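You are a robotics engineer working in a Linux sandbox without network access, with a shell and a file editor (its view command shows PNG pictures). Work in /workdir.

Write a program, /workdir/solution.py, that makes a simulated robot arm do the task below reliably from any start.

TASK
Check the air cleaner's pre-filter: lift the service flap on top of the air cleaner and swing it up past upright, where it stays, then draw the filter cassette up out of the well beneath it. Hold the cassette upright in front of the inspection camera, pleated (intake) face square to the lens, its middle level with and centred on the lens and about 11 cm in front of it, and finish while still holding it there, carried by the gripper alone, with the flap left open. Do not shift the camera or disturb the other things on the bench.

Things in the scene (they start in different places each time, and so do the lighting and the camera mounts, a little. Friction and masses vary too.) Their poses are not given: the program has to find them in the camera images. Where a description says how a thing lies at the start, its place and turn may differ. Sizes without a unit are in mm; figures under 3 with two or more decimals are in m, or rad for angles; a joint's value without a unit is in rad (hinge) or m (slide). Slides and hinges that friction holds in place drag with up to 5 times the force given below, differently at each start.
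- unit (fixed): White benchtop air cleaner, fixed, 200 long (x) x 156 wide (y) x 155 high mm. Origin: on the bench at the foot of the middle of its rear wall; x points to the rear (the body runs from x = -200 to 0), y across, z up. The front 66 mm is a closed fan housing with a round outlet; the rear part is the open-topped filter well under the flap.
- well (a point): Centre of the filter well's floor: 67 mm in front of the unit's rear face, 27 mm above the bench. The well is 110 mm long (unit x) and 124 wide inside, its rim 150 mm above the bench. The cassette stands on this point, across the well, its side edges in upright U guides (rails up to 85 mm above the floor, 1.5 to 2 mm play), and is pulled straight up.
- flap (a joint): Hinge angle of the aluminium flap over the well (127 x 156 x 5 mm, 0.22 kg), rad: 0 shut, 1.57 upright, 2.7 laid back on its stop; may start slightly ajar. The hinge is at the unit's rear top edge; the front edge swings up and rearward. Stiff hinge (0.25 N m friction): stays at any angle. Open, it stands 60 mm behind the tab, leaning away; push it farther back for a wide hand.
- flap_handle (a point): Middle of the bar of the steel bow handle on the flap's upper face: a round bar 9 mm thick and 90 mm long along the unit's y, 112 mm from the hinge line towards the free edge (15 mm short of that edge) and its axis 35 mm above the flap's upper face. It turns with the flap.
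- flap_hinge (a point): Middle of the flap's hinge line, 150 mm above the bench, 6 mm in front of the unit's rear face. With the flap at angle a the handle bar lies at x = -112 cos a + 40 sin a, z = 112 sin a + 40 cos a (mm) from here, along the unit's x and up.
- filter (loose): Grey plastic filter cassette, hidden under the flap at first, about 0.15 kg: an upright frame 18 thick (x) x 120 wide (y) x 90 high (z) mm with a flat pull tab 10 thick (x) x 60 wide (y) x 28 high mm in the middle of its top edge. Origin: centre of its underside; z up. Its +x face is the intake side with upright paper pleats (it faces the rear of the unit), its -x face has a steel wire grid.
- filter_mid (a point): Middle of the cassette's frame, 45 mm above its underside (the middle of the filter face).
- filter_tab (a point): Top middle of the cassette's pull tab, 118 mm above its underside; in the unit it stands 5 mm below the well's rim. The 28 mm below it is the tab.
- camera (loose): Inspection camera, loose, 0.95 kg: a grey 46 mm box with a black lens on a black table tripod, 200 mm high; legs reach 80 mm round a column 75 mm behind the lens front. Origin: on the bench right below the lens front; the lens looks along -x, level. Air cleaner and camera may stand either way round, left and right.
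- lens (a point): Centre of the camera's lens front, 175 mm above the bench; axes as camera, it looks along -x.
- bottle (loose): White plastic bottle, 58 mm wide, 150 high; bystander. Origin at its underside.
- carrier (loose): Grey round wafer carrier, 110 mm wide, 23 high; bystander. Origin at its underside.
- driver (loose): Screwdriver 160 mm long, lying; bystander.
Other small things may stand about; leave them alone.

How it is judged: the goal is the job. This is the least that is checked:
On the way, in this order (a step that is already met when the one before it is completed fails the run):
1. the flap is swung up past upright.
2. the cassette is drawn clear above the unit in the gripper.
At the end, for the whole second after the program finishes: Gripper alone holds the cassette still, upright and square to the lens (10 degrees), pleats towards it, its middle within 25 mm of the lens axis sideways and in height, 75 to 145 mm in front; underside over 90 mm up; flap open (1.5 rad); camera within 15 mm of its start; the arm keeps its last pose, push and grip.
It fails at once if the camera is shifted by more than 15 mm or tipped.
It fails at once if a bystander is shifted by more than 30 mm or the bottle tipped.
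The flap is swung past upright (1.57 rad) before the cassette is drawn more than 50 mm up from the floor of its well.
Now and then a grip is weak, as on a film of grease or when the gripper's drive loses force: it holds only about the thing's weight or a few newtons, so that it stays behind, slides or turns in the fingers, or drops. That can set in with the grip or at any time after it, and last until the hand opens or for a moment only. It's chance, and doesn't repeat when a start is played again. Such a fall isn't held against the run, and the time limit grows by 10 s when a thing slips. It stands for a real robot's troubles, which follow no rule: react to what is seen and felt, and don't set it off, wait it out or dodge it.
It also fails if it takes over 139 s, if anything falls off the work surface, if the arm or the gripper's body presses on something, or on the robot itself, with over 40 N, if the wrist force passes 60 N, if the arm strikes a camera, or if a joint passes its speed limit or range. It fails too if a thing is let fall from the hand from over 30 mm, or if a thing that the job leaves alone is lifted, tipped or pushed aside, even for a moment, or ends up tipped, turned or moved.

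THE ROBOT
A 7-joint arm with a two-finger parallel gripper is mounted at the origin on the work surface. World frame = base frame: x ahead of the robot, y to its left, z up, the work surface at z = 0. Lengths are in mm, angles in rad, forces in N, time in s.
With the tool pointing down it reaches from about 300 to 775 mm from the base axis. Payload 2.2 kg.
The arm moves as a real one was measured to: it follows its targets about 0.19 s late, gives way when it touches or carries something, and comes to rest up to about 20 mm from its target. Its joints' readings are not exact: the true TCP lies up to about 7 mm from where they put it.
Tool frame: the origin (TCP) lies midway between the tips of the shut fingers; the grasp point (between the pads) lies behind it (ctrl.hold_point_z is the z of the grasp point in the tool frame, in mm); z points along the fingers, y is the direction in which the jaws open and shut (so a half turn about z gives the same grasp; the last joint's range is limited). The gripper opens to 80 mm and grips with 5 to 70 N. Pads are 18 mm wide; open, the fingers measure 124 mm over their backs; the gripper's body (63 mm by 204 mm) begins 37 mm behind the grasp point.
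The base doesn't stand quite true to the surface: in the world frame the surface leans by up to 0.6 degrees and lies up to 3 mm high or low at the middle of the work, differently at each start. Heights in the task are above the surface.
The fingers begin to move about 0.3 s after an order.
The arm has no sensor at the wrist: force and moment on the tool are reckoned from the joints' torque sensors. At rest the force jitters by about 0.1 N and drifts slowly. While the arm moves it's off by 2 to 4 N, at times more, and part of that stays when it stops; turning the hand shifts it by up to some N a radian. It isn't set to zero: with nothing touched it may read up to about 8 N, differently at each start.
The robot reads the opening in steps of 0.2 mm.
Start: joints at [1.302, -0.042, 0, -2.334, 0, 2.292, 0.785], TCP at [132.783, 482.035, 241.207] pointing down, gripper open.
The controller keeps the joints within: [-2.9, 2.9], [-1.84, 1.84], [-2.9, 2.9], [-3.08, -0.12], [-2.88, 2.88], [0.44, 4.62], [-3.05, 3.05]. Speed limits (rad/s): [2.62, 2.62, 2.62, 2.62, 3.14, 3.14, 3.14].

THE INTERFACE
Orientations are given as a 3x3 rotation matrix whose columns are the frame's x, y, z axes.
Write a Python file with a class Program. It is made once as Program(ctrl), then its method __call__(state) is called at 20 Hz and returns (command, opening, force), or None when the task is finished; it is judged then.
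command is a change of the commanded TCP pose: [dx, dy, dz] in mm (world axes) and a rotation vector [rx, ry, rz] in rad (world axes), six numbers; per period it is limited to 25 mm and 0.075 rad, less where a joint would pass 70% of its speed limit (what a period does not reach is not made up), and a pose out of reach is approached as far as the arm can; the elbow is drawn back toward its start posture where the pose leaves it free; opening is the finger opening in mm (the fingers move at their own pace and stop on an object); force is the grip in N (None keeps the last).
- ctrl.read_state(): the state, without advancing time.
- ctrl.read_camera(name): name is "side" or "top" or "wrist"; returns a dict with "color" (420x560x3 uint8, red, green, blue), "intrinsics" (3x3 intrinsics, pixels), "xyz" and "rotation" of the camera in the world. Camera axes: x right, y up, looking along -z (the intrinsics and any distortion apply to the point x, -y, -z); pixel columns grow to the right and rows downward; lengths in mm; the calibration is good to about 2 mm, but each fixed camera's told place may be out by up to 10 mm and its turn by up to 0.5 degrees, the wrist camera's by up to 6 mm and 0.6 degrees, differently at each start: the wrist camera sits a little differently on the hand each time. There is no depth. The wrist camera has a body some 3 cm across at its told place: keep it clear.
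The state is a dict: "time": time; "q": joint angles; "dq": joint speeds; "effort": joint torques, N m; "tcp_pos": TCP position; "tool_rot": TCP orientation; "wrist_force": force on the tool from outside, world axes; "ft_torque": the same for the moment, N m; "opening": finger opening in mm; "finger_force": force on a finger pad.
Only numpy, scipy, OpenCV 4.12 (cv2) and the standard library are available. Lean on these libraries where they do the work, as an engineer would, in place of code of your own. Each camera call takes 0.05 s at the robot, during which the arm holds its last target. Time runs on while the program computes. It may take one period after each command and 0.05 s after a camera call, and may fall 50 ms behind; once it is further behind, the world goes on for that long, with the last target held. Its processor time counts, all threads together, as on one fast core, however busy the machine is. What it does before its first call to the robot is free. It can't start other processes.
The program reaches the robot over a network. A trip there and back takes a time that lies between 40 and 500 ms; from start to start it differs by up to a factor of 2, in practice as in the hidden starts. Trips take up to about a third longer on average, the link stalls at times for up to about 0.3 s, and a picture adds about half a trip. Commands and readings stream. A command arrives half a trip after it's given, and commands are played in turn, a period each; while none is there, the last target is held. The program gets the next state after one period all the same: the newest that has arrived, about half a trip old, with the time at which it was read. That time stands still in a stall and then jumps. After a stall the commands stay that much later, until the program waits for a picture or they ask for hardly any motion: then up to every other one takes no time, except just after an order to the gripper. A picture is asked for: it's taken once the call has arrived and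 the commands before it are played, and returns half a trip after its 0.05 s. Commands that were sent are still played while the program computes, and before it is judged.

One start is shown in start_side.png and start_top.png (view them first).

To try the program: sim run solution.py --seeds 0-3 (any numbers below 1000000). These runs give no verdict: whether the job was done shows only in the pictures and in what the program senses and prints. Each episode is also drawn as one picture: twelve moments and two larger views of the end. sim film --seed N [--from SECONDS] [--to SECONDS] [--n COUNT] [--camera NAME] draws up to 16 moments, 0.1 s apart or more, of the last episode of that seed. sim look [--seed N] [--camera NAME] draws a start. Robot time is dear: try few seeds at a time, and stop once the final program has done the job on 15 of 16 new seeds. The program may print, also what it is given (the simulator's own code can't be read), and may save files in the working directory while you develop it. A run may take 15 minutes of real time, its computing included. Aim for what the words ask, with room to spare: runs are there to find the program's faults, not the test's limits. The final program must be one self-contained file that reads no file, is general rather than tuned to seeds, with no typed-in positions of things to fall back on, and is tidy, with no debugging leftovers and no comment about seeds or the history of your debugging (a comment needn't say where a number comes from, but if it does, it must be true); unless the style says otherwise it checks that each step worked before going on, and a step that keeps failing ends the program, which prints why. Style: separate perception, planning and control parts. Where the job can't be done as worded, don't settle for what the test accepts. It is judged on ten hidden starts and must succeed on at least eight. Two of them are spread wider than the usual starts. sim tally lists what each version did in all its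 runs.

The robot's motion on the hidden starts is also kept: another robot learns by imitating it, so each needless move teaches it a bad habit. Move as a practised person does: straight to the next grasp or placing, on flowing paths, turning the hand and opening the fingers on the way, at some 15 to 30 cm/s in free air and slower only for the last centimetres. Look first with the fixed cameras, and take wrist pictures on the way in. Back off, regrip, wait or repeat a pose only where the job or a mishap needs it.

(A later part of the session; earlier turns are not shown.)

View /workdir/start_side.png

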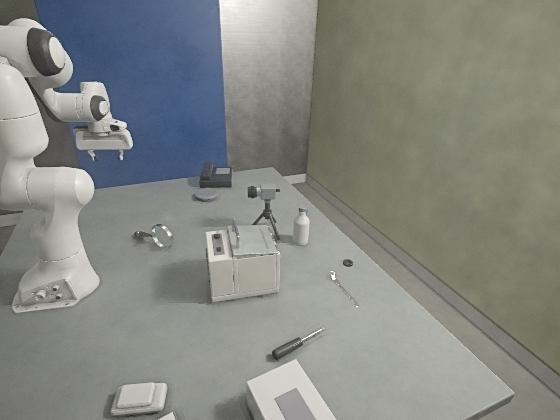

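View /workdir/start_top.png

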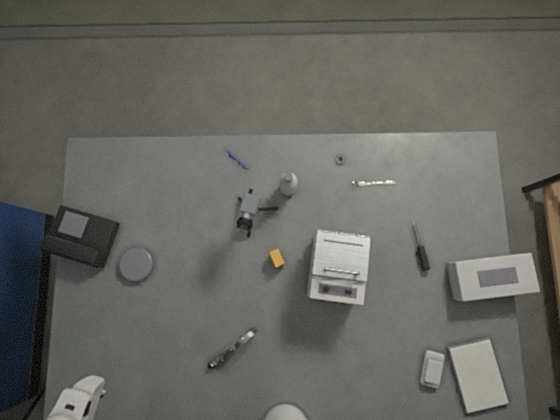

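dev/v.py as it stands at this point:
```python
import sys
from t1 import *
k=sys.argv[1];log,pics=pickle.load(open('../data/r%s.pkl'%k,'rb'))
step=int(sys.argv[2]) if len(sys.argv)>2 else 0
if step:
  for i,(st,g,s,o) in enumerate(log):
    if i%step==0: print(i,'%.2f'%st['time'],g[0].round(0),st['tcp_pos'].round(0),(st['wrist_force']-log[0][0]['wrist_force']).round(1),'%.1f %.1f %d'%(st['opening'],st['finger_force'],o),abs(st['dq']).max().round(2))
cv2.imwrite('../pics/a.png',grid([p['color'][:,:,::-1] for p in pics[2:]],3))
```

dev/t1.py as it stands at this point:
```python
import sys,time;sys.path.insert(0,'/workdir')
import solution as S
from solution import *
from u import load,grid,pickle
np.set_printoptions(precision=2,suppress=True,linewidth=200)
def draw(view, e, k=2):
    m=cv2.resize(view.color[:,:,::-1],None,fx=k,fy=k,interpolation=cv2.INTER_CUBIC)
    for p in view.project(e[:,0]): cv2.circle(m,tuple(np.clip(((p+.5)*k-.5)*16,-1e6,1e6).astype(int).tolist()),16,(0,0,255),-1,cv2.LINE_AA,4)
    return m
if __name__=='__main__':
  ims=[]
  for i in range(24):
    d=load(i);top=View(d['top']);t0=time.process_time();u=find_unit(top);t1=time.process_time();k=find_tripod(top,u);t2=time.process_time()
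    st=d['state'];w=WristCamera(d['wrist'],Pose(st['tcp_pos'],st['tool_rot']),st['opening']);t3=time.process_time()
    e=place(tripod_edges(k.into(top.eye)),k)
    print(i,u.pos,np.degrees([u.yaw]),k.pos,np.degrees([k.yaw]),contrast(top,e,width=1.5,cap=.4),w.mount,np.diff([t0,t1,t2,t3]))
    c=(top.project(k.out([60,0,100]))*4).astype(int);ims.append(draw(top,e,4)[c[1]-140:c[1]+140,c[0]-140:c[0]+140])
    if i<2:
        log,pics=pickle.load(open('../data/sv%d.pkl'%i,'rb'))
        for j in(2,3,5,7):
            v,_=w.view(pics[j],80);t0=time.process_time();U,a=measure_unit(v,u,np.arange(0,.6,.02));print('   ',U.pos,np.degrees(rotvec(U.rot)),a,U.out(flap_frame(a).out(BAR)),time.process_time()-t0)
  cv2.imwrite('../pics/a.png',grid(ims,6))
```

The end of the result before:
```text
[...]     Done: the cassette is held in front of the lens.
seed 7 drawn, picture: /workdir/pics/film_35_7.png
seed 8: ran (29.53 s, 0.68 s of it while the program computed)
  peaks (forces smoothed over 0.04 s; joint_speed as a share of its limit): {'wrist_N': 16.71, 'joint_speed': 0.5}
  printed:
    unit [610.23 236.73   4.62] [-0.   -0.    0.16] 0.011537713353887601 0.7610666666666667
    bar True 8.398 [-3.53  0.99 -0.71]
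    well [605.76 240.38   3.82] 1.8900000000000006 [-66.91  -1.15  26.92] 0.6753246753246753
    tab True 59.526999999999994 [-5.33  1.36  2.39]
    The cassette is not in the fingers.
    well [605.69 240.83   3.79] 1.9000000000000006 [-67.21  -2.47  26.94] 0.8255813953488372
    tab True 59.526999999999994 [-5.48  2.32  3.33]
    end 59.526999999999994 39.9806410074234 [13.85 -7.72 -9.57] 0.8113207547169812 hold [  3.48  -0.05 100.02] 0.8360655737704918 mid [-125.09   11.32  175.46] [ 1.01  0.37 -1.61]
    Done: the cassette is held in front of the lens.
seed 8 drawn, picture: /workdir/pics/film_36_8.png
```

```bash
cd /workdir/dev; sim film --seed 1 --from 7.5 --to 12.3 --n 12 --camera wrist; sim film --seed 1 --from 7.5 --to 12.3 --n 12 --camera side; python3 v.py 4 4 | sed -n 38,90p; cp ../pics/a.png ../pics/b.png; python3 v.py 8 4 | sed -n 48,80p
```

View /workdir/pics/a.png

View /workdir/pics/b.png

```text
picture: /workdir/dev/pics/part_0_1.png
picture: /workdir/dev/pics/part_1_1.png
148 10.37 [702. 186. 308.] [715. 183. 238.] [0.7 0.4 0.8] 17.5 0.0 22 0.09
152 10.58 [675. 193. 310.] [717. 185. 237.] [0.3 0.3 0.4] 22.0 0.0 76 0.06
156 10.78 [646. 200. 309.] [719. 187. 247.] [ 0.2  0.6 -1.6] 22.0 0.0 76 0.3
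160 10.95 [615. 208. 304.] [724. 185. 271.] [ 1.1  1.7 -0.2] 22.0 0.0 76 0.52
164 11.09 [587. 215. 288.] [727. 185. 292.] [1.7 1.  0.4] 22.0 0.0 76 0.94
168 11.38 [565. 221. 250.] [718. 199. 319.] [ 0.8  2.2 -1. ] 23.7 0.0 76 1.2
172 11.54 [560. 223. 216.] [698. 213. 331.] [ 1.4  2.6 -0.6] 38.5 0.0 76 1.3
176 11.76 [560. 223. 204.] [656. 219. 313.] [ 1.7  2.4 -0.5] 60.3 0.0 76 1.51
180 12.94 [562. 223. 199.] [565. 225. 204.] [1.3 4.4 0. ] 76.1 0.0 76 0.01
184 13.16 [573. 224. 173.] [565. 225. 204.] [1.4 4.4 0. ] 76.1 0.0 76 0.0
188 13.38 [581. 222. 147.] [565. 225. 204.] [1.3 4.5 0.1] 76.1 0.0 76 0.0
192 13.58 [585. 221. 135.] [565. 225. 204.] [1.4 4.6 0.1] 76.1 0.0 76 0.07
196 13.78 [586. 221. 132.] [567. 225. 201.] [1.1 4.4 0.8] 76.1 0.0 0 0.16
200 13.98 [586. 221. 132.] [570. 224. 177.] [2.  4.2 0.1] 76.1 0.0 0 0.35
204 14.17 [586. 221. 132.] [573. 220. 148.] [ 1.8  3.4 -0.6] 76.1 0.0 0 0.28
208 14.36 [586. 221. 132.] [577. 219. 134.] [ 1.5  4.1 -0.6] 76.1 0.0 0 0.12
212 14.54 [586. 221. 132.] [579. 220. 132.] [ 1.5  4.4 -0.5] 76.1 0.0 0 0.02
216 14.70 [586. 221. 132.] [580. 220. 133.] [ 1.6  4.3 -0.4] 67.4 0.0 0 0.01
220 14.98 [586. 221. 139.] [580. 220. 133.] [ 1.6  4.3 -0.8] 59.8 40.0 0 0.0
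224 15.18 [586. 221. 153.] [580. 220. 133.] [ 1.6  4.4 -0.8] 60.0 6.7 0 0.0
228 15.37 [586. 221. 170.] [580. 220. 133.] [ 1.6  4.4 -0.8] 60.0 6.6 0 0.0
232 15.53 [586. 221. 188.] [580. 220. 133.] [ 1.6  4.4 -0.8] 60.0 6.6 0 0.0
236 15.69 [586. 221. 210.] [581. 220. 134.] [ 1.2  4.3 -1.1] 60.0 6.6 0 0.01
240 15.95 [586. 221. 235.] [585. 221. 140.] [ 0.8  2.1 -1.3] 60.0 6.6 0 0.07
244 16.17 [586. 222. 263.] [588. 220. 155.] [-0.8 -0.5  0.3] 57.6 3.5 0 0.23
248 16.38 [586. 222. 274.] [590. 221. 177.] [ 0.2  2.7 -1.4] 14.1 0.0 76 0.21
252 19.23 [586. 222. 274.] [589. 223. 272.] [ 0.9  3.5 -0.6] 0.5 0.0 76 0.0
256 19.43 [586. 222. 274.] [589. 223. 272.] [ 1.   3.4 -0.6] 0.5 0.0 76 0.0
260 19.66 [582. 222. 285.] [589. 223. 272.] [ 0.8  3.5 -0.5] 0.5 0.0 76 0.0
264 19.85 [575. 224. 298.] [589. 223. 272.] [ 0.8  3.4 -0.5] 0.5 0.0 76 0.01
268 20.06 [567. 225. 249.] [588. 224. 272.] [ 0.7  3.4 -0.6] 12.8 0.0 76 0.02
272 20.24 [562. 225. 215.] [588. 224. 272.] [ 0.8  3.5 -0.6] 31.1 0.0 76 0.03
276 20.47 [561. 225. 203.] [586. 225. 279.] [ 1.7  4.3 -1.7] 53.6 0.0 76 0.24
280 21.66 [562. 226. 198.] [560. 227. 202.] [-0.2  3.8  0.7] 76.1 0.0 76 0.0
284 21.86 [569. 225. 172.] [560. 227. 202.] [-0.1  3.8  0.7] 76.1 0.0 76 0.0
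288 22.05 [577. 223. 147.] [560. 227. 202.] [-0.1  3.7  0.8] 76.1 0.0 76 0.0
292 22.25 [581. 222. 135.] [561. 227. 202.] [-0.1  3.9  0.8] 76.1 0.0 76 0.01
296 22.46 [582. 222. 133.] [562. 227. 199.] [-0.4  4.1  1.5] 76.1 0.0 0 0.17
300 22.66 [582. 222. 133.] [565. 225. 177.] [0.5 4.1 0.3] 76.1 0.0 0 0.32
304 22.84 [582. 222. 133.] [568. 221. 151.] [ 1.3  3.6 -1.1] 76.1 0.0 0 0.27
308 23.03 [582. 222. 133.] [572. 219. 137.] [ 1.8  3.6 -0.3] 76.1 0.0 0 0.13
312 23.26 [582. 222. 133.] [575. 220. 134.] [1.1 3.3 0.5] 76.1 0.0 0 0.01
316 23.45 [582. 222. 133.] [576. 220. 135.] [1.1 3.6 0.2] 61.0 0.1 0 0.0
320 23.63 [582. 222. 143.] [576. 220. 135.] [ 1.1  3.7 -0.1] 59.5 40.0 0 0.0
324 23.87 [582. 222. 157.] [576. 219. 135.] [ 1.   3.7 -0.2] 59.5 40.0 0 0.0
328 24.02 [582. 222. 174.] [577. 219. 135.] [0.6 4.  0.3] 59.5 40.0 0 0.0
332 24.23 [582. 222. 193.] [577. 219. 135.] [ 0.7  4.  -0.8] 59.5 40.0 0 0.01
336 24.47 [582. 222. 216.] [577. 219. 136.] [-2.   3.7 -2.8] 59.5 40.0 0 0.02
340 24.67 [582. 222. 242.] [578. 221. 144.] [-1.9  4.6 -3.4] 59.5 40.0 0 0.13
344 24.86 [582. 222. 271.] [578. 222. 160.] [-2.2  4.4 -4. ] 59.5 40.0 0 0.2
348 25.07 [579. 216. 299.] [579. 222. 181.] [-2.1  4.6 -3.9] 59.5 40.0 0 0.24
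352 25.24 [570. 187. 311.] [579. 222. 201.] [-1.9  4.2 -4.1] 59.5 40.0 0 0.28
356 25.43 [559. 151. 313.] [580. 221. 226.] [ 0.3  2.4 -3.2] 59.5 40.0 0 0.28
188 13.16 [539. 229. 137.] [529. 225. 202.] [-1.1  3.8 -0.4] 76.1 0.0 76 0.0
192 13.35 [542. 229. 129.] [529. 225. 201.] [-0.8  3.3  0.2] 76.1 0.0 76 0.14
196 13.53 [542. 229. 129.] [528. 226. 188.] [-1.2  3.   0.6] 76.1 0.0 0 0.31
200 13.78 [542. 229. 129.] [530. 225. 151.] [-1.8  4.9 -1.4] 76.1 0.0 0 0.33
204 13.97 [542. 229. 129.] [533. 225. 133.] [-1.1  5.  -1.5] 76.1 0.0 0 0.17
208 14.18 [542. 229. 129.] [536. 227. 131.] [-1.1  5.3 -1.6] 76.1 0.0 0 0.02
212 14.32 [542. 229. 129.] [537. 227. 131.] [-1.2  5.1 -1.6] 70.6 0.0 0 0.01
216 14.54 [542. 229. 135.] [536. 230. 131.] [-0.7  5.7 -1.7] 59.5 40.0 0 0.01
220 14.75 [542. 229. 150.] [537. 229. 131.] [-0.7  6.1 -1.9] 60.0 8.0 0 0.0
224 14.97 [542. 229. 166.] [537. 229. 131.] [-0.7  6.  -2.1] 60.0 7.9 0 0.01
228 15.15 [542. 229. 185.] [537. 229. 131.] [-0.6  5.9 -2.3] 60.0 7.9 0 0.01
232 15.37 [542. 229. 206.] [539. 229. 133.] [-1.2  4.9 -3.3] 60.0 7.9 0 0.04
236 15.56 [541. 229. 231.] [543. 230. 143.] [-0.7  4.6 -3.6] 59.8 7.9 0 0.14
240 15.72 [541. 229. 258.] [545. 230. 157.] [-0.8  4.6 -2.9] 46.4 0.0 0 0.21
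244 18.40 [541. 229. 263.] [544. 230. 261.] [-0.7  4.6 -1.8] 0.5 0.0 76 0.0
248 18.66 [541. 229. 263.] [544. 230. 261.] [-0.7  4.5 -1.8] 0.5 0.0 76 0.0
252 18.82 [541. 229. 264.] [544. 230. 261.] [-0.7  4.7 -1.8] 0.5 0.0 76 0.0
256 18.98 [536. 228. 281.] [544. 230. 261.] [-0.8  4.5 -1.8] 0.5 0.0 76 0.0
260 19.25 [528. 228. 273.] [544. 231. 261.] [-0.9  4.5 -1.8] 1.5 0.0 76 0.01
264 19.40 [522. 227. 227.] [544. 232. 261.] [-0.8  4.5 -1.5] 14.6 0.0 76 0.02
268 19.60 [518. 227. 203.] [543. 232. 261.] [-0.7  4.6 -1.6] 34.3 0.0 76 0.03
272 20.77 [518. 227. 200.] [518. 227. 199.] [-1.8  2.8 -1.4] 76.1 0.0 76 0.0
276 20.97 [523. 226. 184.] [518. 227. 199.] [-1.8  2.9 -1.3] 76.1 0.0 76 0.0
280 21.14 [533. 227. 154.] [518. 227. 199.] [-1.7  2.8 -1.3] 76.1 0.0 76 0.0
284 21.33 [539. 228. 137.] [518. 227. 199.] [-1.7  2.9 -1.3] 76.1 0.0 76 0.0
288 21.53 [542. 228. 129.] [518. 227. 199.] [-1.8  3.  -1.4] 76.1 0.0 76 0.05
292 21.77 [542. 228. 129.] [522. 226. 185.] [-1.9  3.6  0.2] 76.1 0.0 0 0.33
296 21.98 [542. 228. 129.] [525. 225. 154.] [-2.   2.5 -1. ] 76.1 0.0 0 0.37
300 22.14 [542. 228. 129.] [530. 226. 138.] [-2.5  3.  -0.5] 76.1 0.0 0 0.2
304 22.36 [542. 228. 129.] [535. 227. 131.] [-2.3  3.4 -0.8] 76.1 0.0 0 0.05
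308 22.55 [542. 228. 129.] [536. 227. 131.] [-2.3  3.6 -0.8] 71.4 0.0 0 0.01
312 22.76 [542. 228. 132.] [536. 229. 132.] [-2.4  4.  -0.9] 59.5 40.0 0 0.01
316 22.95 [542. 228. 146.] [536. 229. 132.] [-2.8  4.9 -0.5] 59.5 40.0 0 0.0
```

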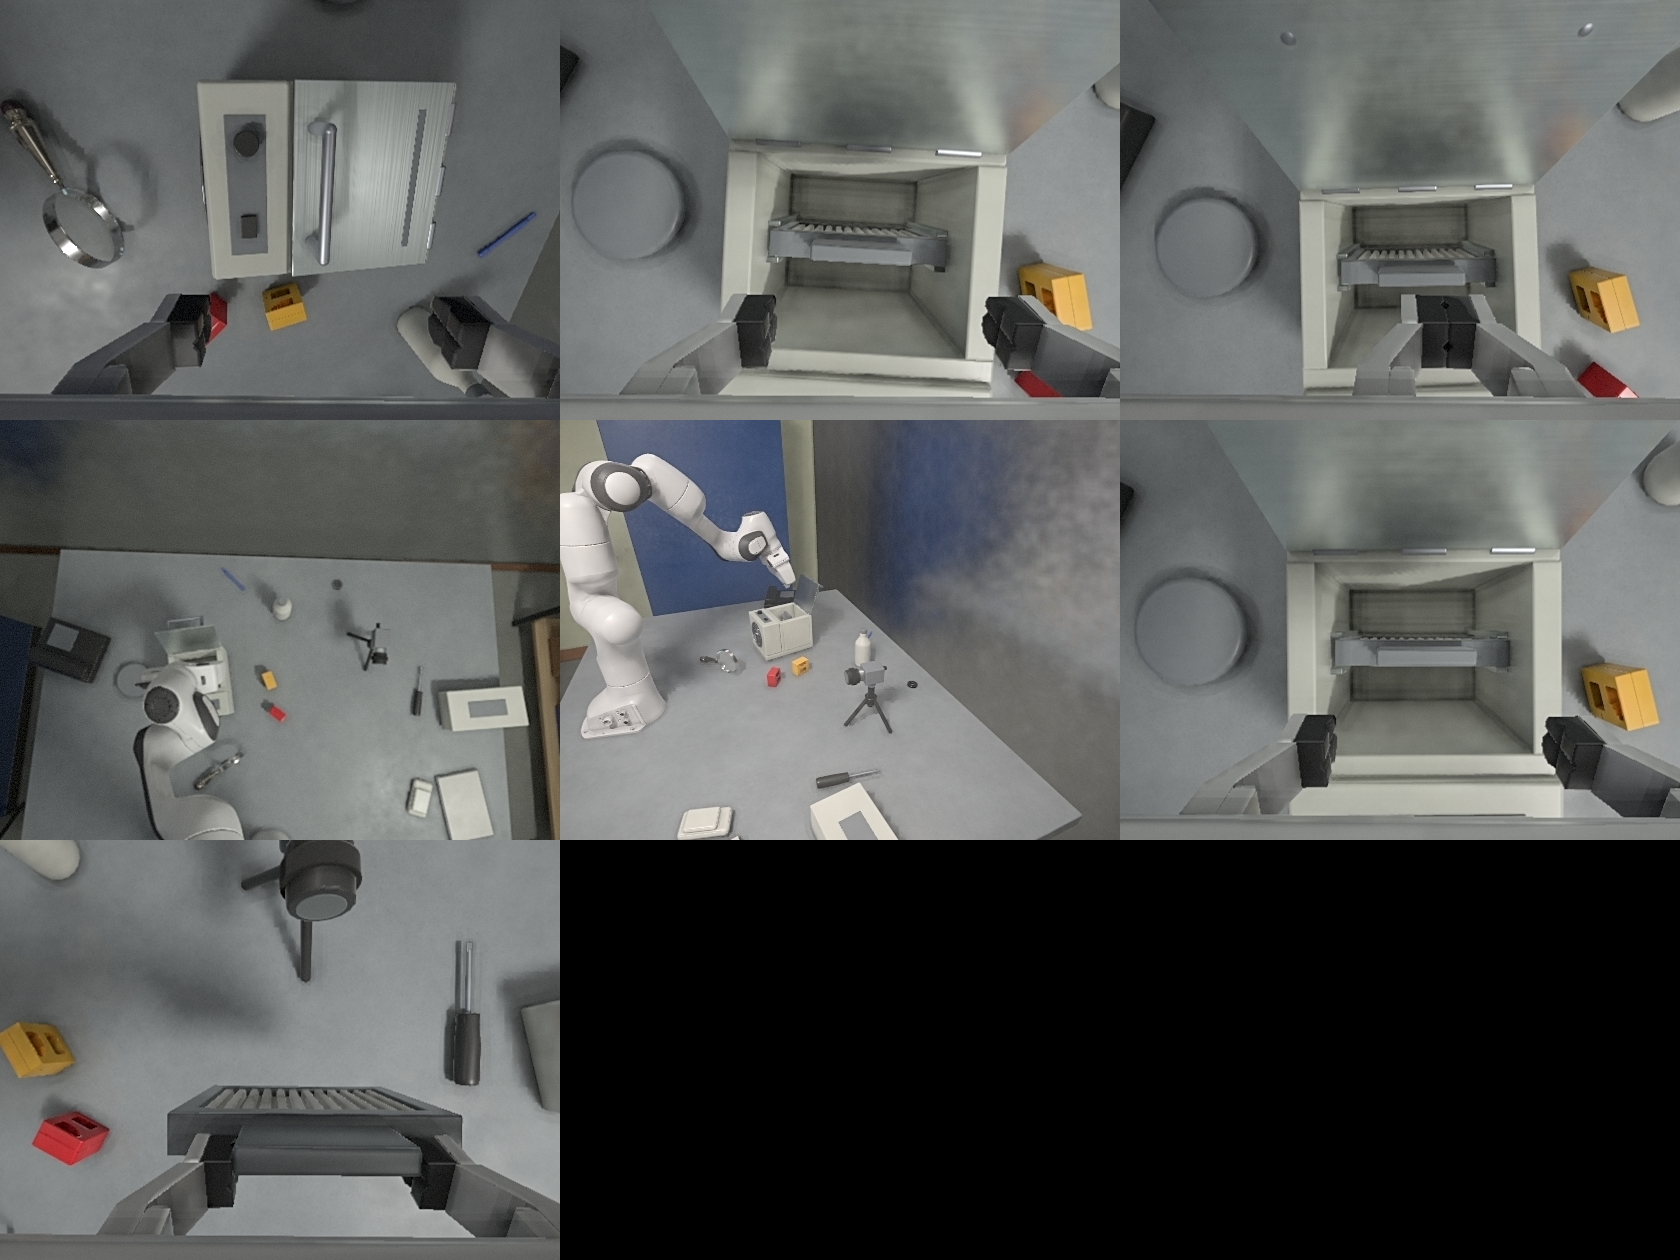

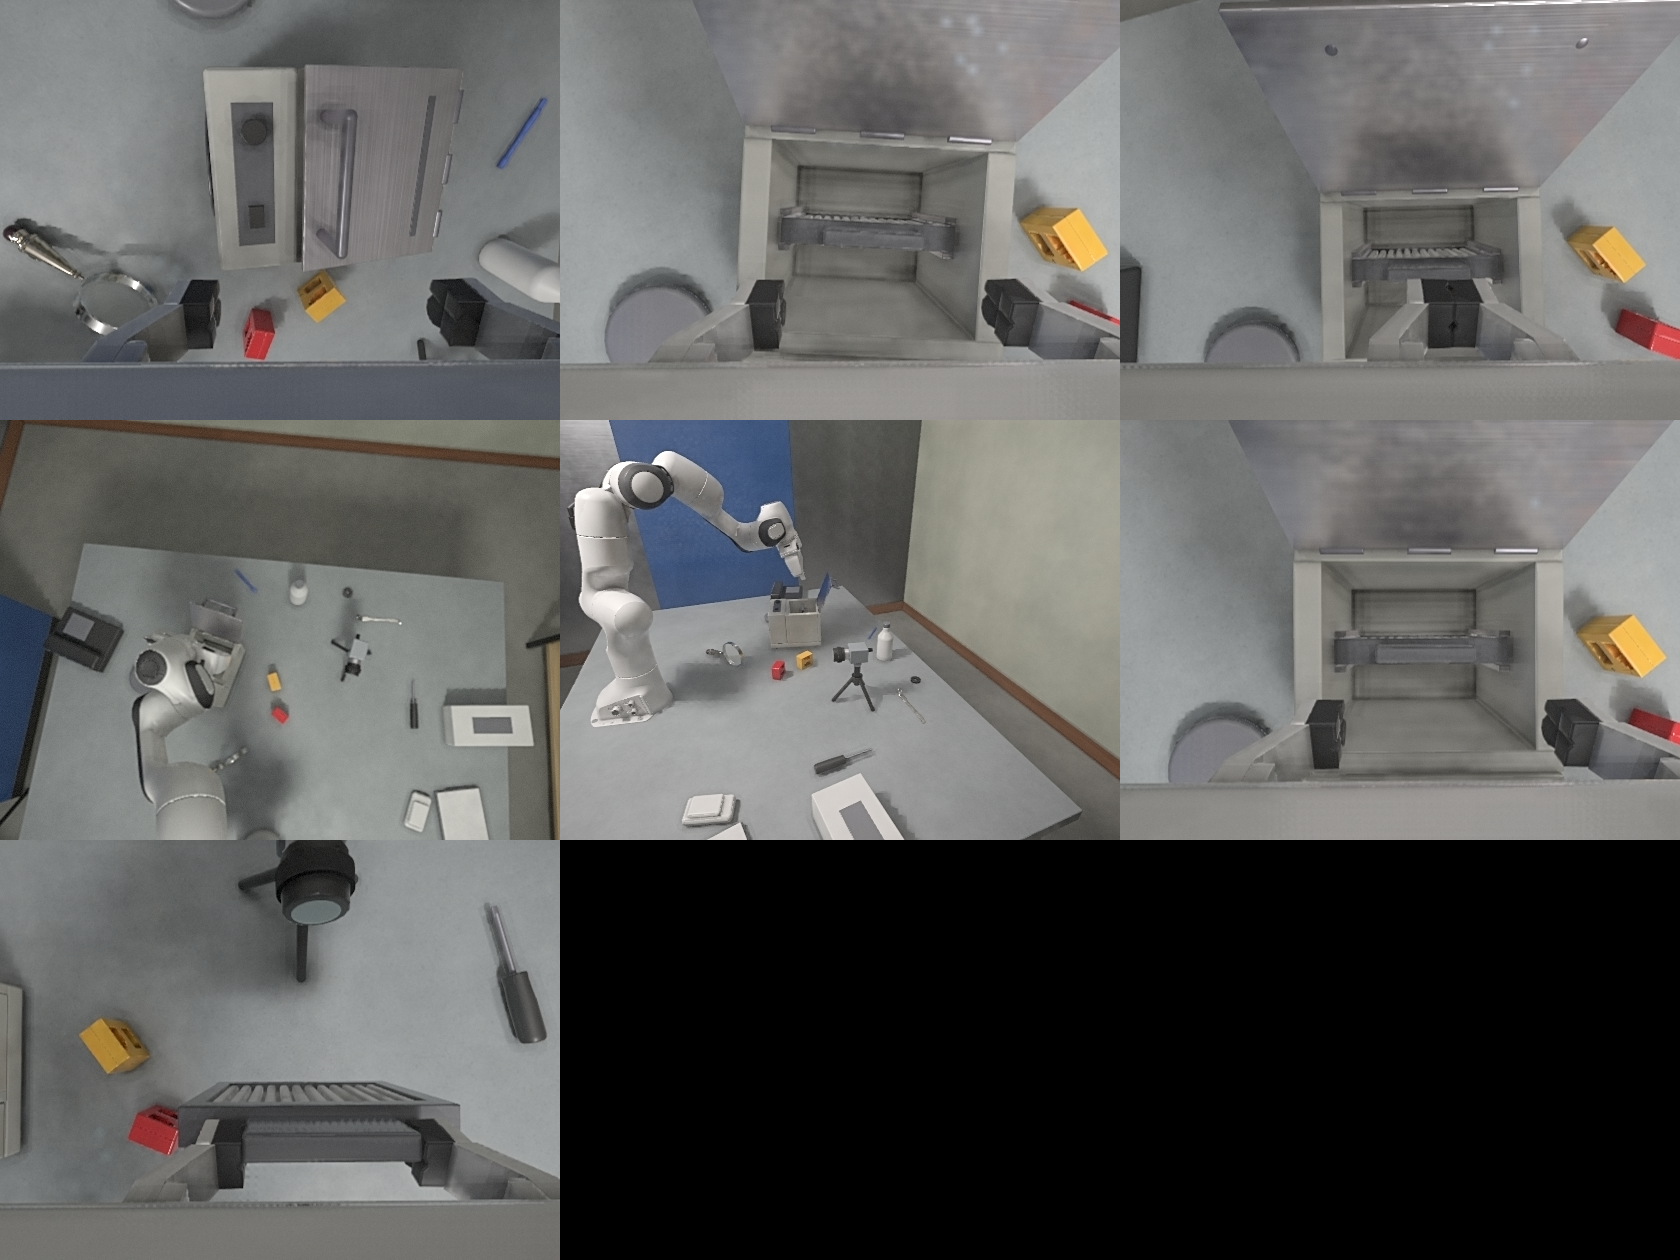

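View /workdir/dev/pics/part_0_1.png

View /workdir/dev/pics/part_1_1.png

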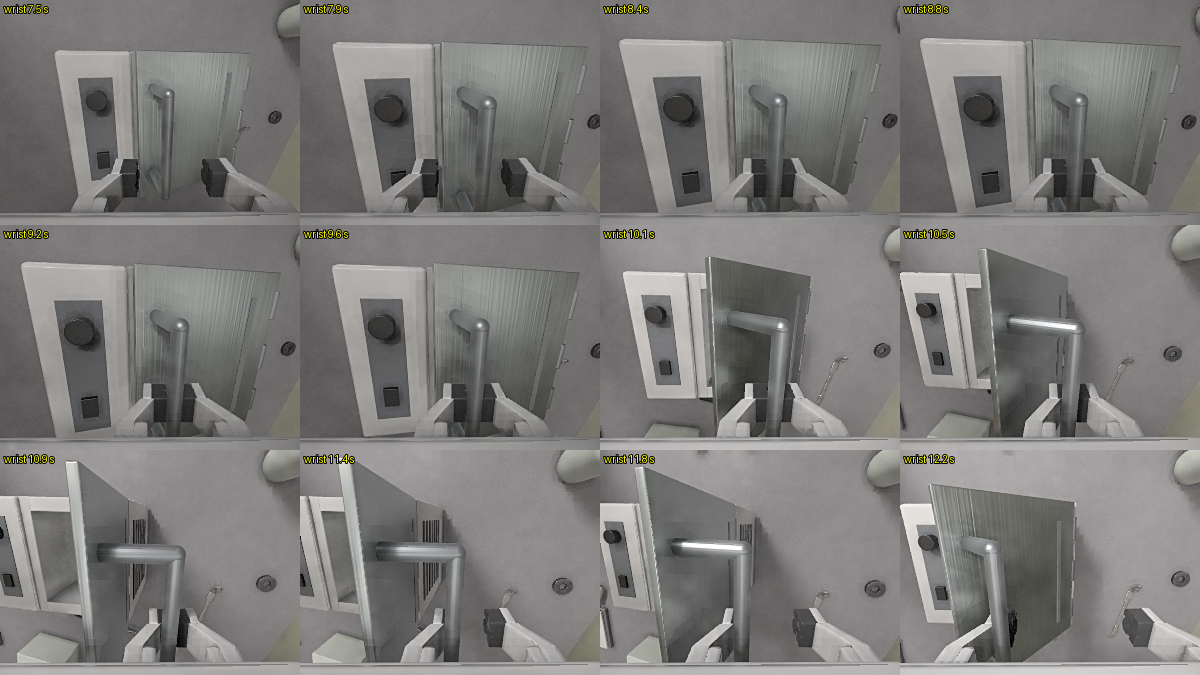

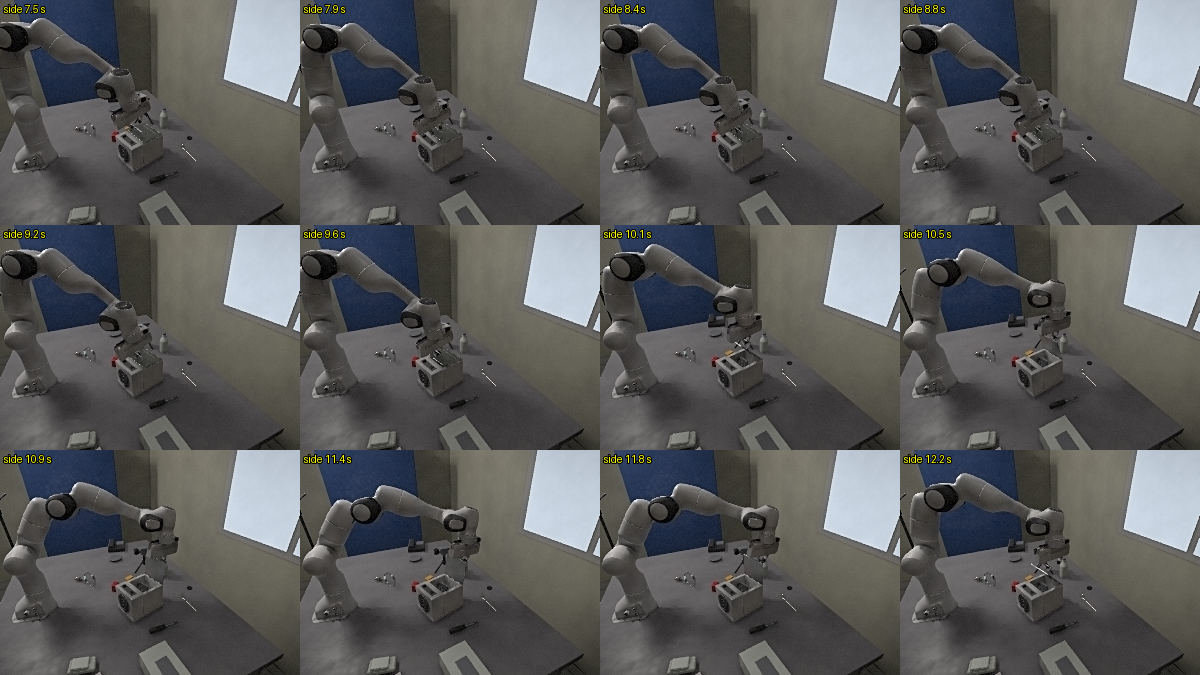

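```bash
cd /workdir/dev; cat > t5.py <<'E'
from t1 import *
ims=[];H=[]
def ctx(k):
    log,pics=pickle.load(open('../data/r%s.pkl'%k,'rb'));st=log[0][0]
    w=WristCamera(pics[0],Pose(st['tcp_pos'],st['tool_rot']),st['opening']);u=find_unit(View(pics[1]));return log,pics,w,u
if __name__=='__main__':
 for k in (2,3,4,5,6,7,8,'sv'):
    if k=='sv':
        d=load(1);u=find_unit(View(d['top']));st=d['state'];w=WristCamera(d['wrist'],Pose(st['tcp_pos'],st['tool_rot']),st['opening']);pics=pickle.load(open('../data/sv1.pkl','rb'))[1]
    else: log,pics,w,u=ctx(k)
    v,_=w.view(pics[2],80);U,a=measure_unit(v,u,np.arange(0,.6,.01));eye=U.into(v.eye)
    print(k,round(a,3))
    for name,sl in(('near',slice(14,28)),('far',slice(0,14)),('front',slice(28,38)),('bar',slice(78,102))):
        print('  ',name,[int(1000*contrast(v,place(flap_edges(b,eye)[sl],U),width=1.5,cap=.15)[0]) for b in np.arange(0,.2,.01)])
    ims.append(draw(v,place(np.concatenate([PANEL,HOUSING,flap_edges(a,eye)]),U),2)[100:640,370:970])
    if k!='sv':
        v,tool=w.view(pics[-1],60);c,q=measure_hold(v,tool@Planner(-8.8).on_tab().inverse());H.append(draw(v,place(cassette_edges(c.into(v.eye)),c),2)[440:780,280:1000])
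 cv2.imwrite('../pics/a.png',grid(ims,3));cv2.imwrite('../pics/b.png',grid(H,2))
E
python3 t5.py
```

View /workdir/pics/a.png

View /workdir/pics/b.png

```text
2 0.067
   near [76, 87, 93, 98, 101, 105, 109, 114, 117, 119, 120, 120, 119, 119, 119, 117, 112, 108, 102, 95]
   far [66, 67, 66, 81, 132, 143, 143, 140, 136, 122, 63, 73, 78, 66, 70, 70, 68, 68, 66, 70]
   front [147, 150, 150, 150, 150, 150, 150, 150, 134, 84, 39, 22, 35, 37, 36, 37, 41, 48, 55, 61]
   bar [97, 87, 62, 56, 85, 103, 114, 145, 104, 44, 93, 85, 68, 31, 42, 82, 18, 82, 64, 36]
3 0.065
   near [116, 120, 123, 127, 129, 131, 133, 135, 136, 137, 138, 140, 141, 142, 143, 143, 143, 144, 144, 144]
   far [20, 18, 18, 18, 23, 41, 54, 55, 51, 40, 23, 23, 27, 28, 28, 27, 24, 25, 26, 24]
   front [124, 147, 150, 150, 150, 150, 150, 150, 148, 138, 131, 94, 34, 38, 49, 36, 26, 25, 27, 33]
   bar [88, 81, 34, 89, 78, 103, 149, 150, 102, 37, 87, 85, 82, 29, 89, 62, 78, 83, 59, 14]
4 0.088
   near [117, 127, 138, 142, 143, 144, 144, 145, 144, 143, 141, 138, 137, 133, 129, 124, 114, 99, 86, 75]
   far [20, 20, 19, 19, 20, 32, 55, 73, 76, 73, 74, 69, 53, 40, 38, 39, 32, 39, 39, 33]
   front [29, 48, 107, 141, 145, 150, 150, 150, 150, 147, 81, 45, 81, 67, 37, 25, 26, 24, 28, 30]
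   bar [59, 98, 94, 40, 94, 79, 82, 84, 141, 146, 107, 73, 82, 55, 71, 74, 84, 29, 82, 78]
5 0.113
   near [146, 146, 145, 145, 145, 145, 145, 145, 146, 146, 146, 146, 146, 147, 147, 147, 147, 147, 147, 146]
   far [29, 30, 29, 29, 32, 36, 38, 44, 61, 90, 116, 124, 126, 126, 102, 70, 57, 50, 42, 40]
   front [15, 11, 12, 11, 14, 30, 53, 58, 54, 42, 52, 72, 71, 70, 68, 45, 25, 15, 14, 21]
   bar [74, 77, 75, 28, 93, 111, 117, 77, 95, 89, 42, 130, 136, 63, 73, 78, 80, 68, 83, 84]
6 0.114
   near [69, 80, 92, 103, 114, 119, 119, 116, 115, 115, 115, 115, 113, 109, 105, 98, 87, 72, 55, 39]
   far [22, 25, 26, 24, 20, 21, 24, 26, 29, 48, 68, 63, 69, 65, 58, 47, 46, 47, 42, 30]
   front [104, 97, 78, 54, 38, 33, 38, 75, 135, 143, 148, 140, 71, 136, 147, 136, 54, 12, 25, 46]
   bar [55, 45, 36, 66, 84, 82, 63, 92, 86, 89, 61, 96, 103, 54, 82, 77, 74, 83, 86, 79]
7 0.044
   near [149, 149, 149, 149, 149, 149, 149, 149, 149, 149, 149, 149, 149, 149, 149, 149, 149, 149, 149, 148]
   far [30, 41, 60, 80, 92, 90, 77, 53, 30, 16, 12, 12, 11, 10, 9, 9, 8, 8, 7, 6]
   front [150, 150, 150, 150, 150, 150, 150, 147, 129, 88, 38, 35, 41, 41, 35, 27, 31, 39, 38, 39]
   bar [62, 47, 70, 101, 150, 150, 108, 46, 84, 83, 87, 52, 53, 43, 77, 83, 56, 15, 12, 15]
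8 0.012
   near [149, 149, 149, 149, 149, 149, 149, 149, 149, 149, 149, 149, 149, 149, 144, 137, 123, 117, 113, 113]
   far [149, 149, 149, 148, 140, 113, 85, 78, 64, 51, 45, 40, 37, 36, 36, 38, 38, 38, 39, 37]
   front [150, 150, 150, 150, 148, 120, 67, 58, 72, 57, 27, 12, 14, 11, 14, 21, 28, 35, 37, 29]
   bar [112, 140, 144, 105, 86, 87, 63, 84, 81, 83, 86, 65, 109, 107, 42, 19, 28, 28, 24, 13]
sv 0.031
   near [149, 149, 149, 148, 145, 141, 133, 119, 103, 88, 74, 63, 59, 72, 85, 98, 108, 118, 120, 121]
   far [9, 9, 9, 12, 15, 19, 26, 50, 90, 105, 107, 107, 103, 91, 81, 58, 43, 26, 27, 33]
   front [24, 41, 68, 88, 96, 94, 84, 53, 40, 79, 117, 127, 127, 106, 67, 26, 20, 35, 48, 45]
   bar [16, 70, 97, 91, 79, 23, 86, 92, 96, 75, 121, 99, 27, 70, 99, 103, 34, 86, 78, 50]
```

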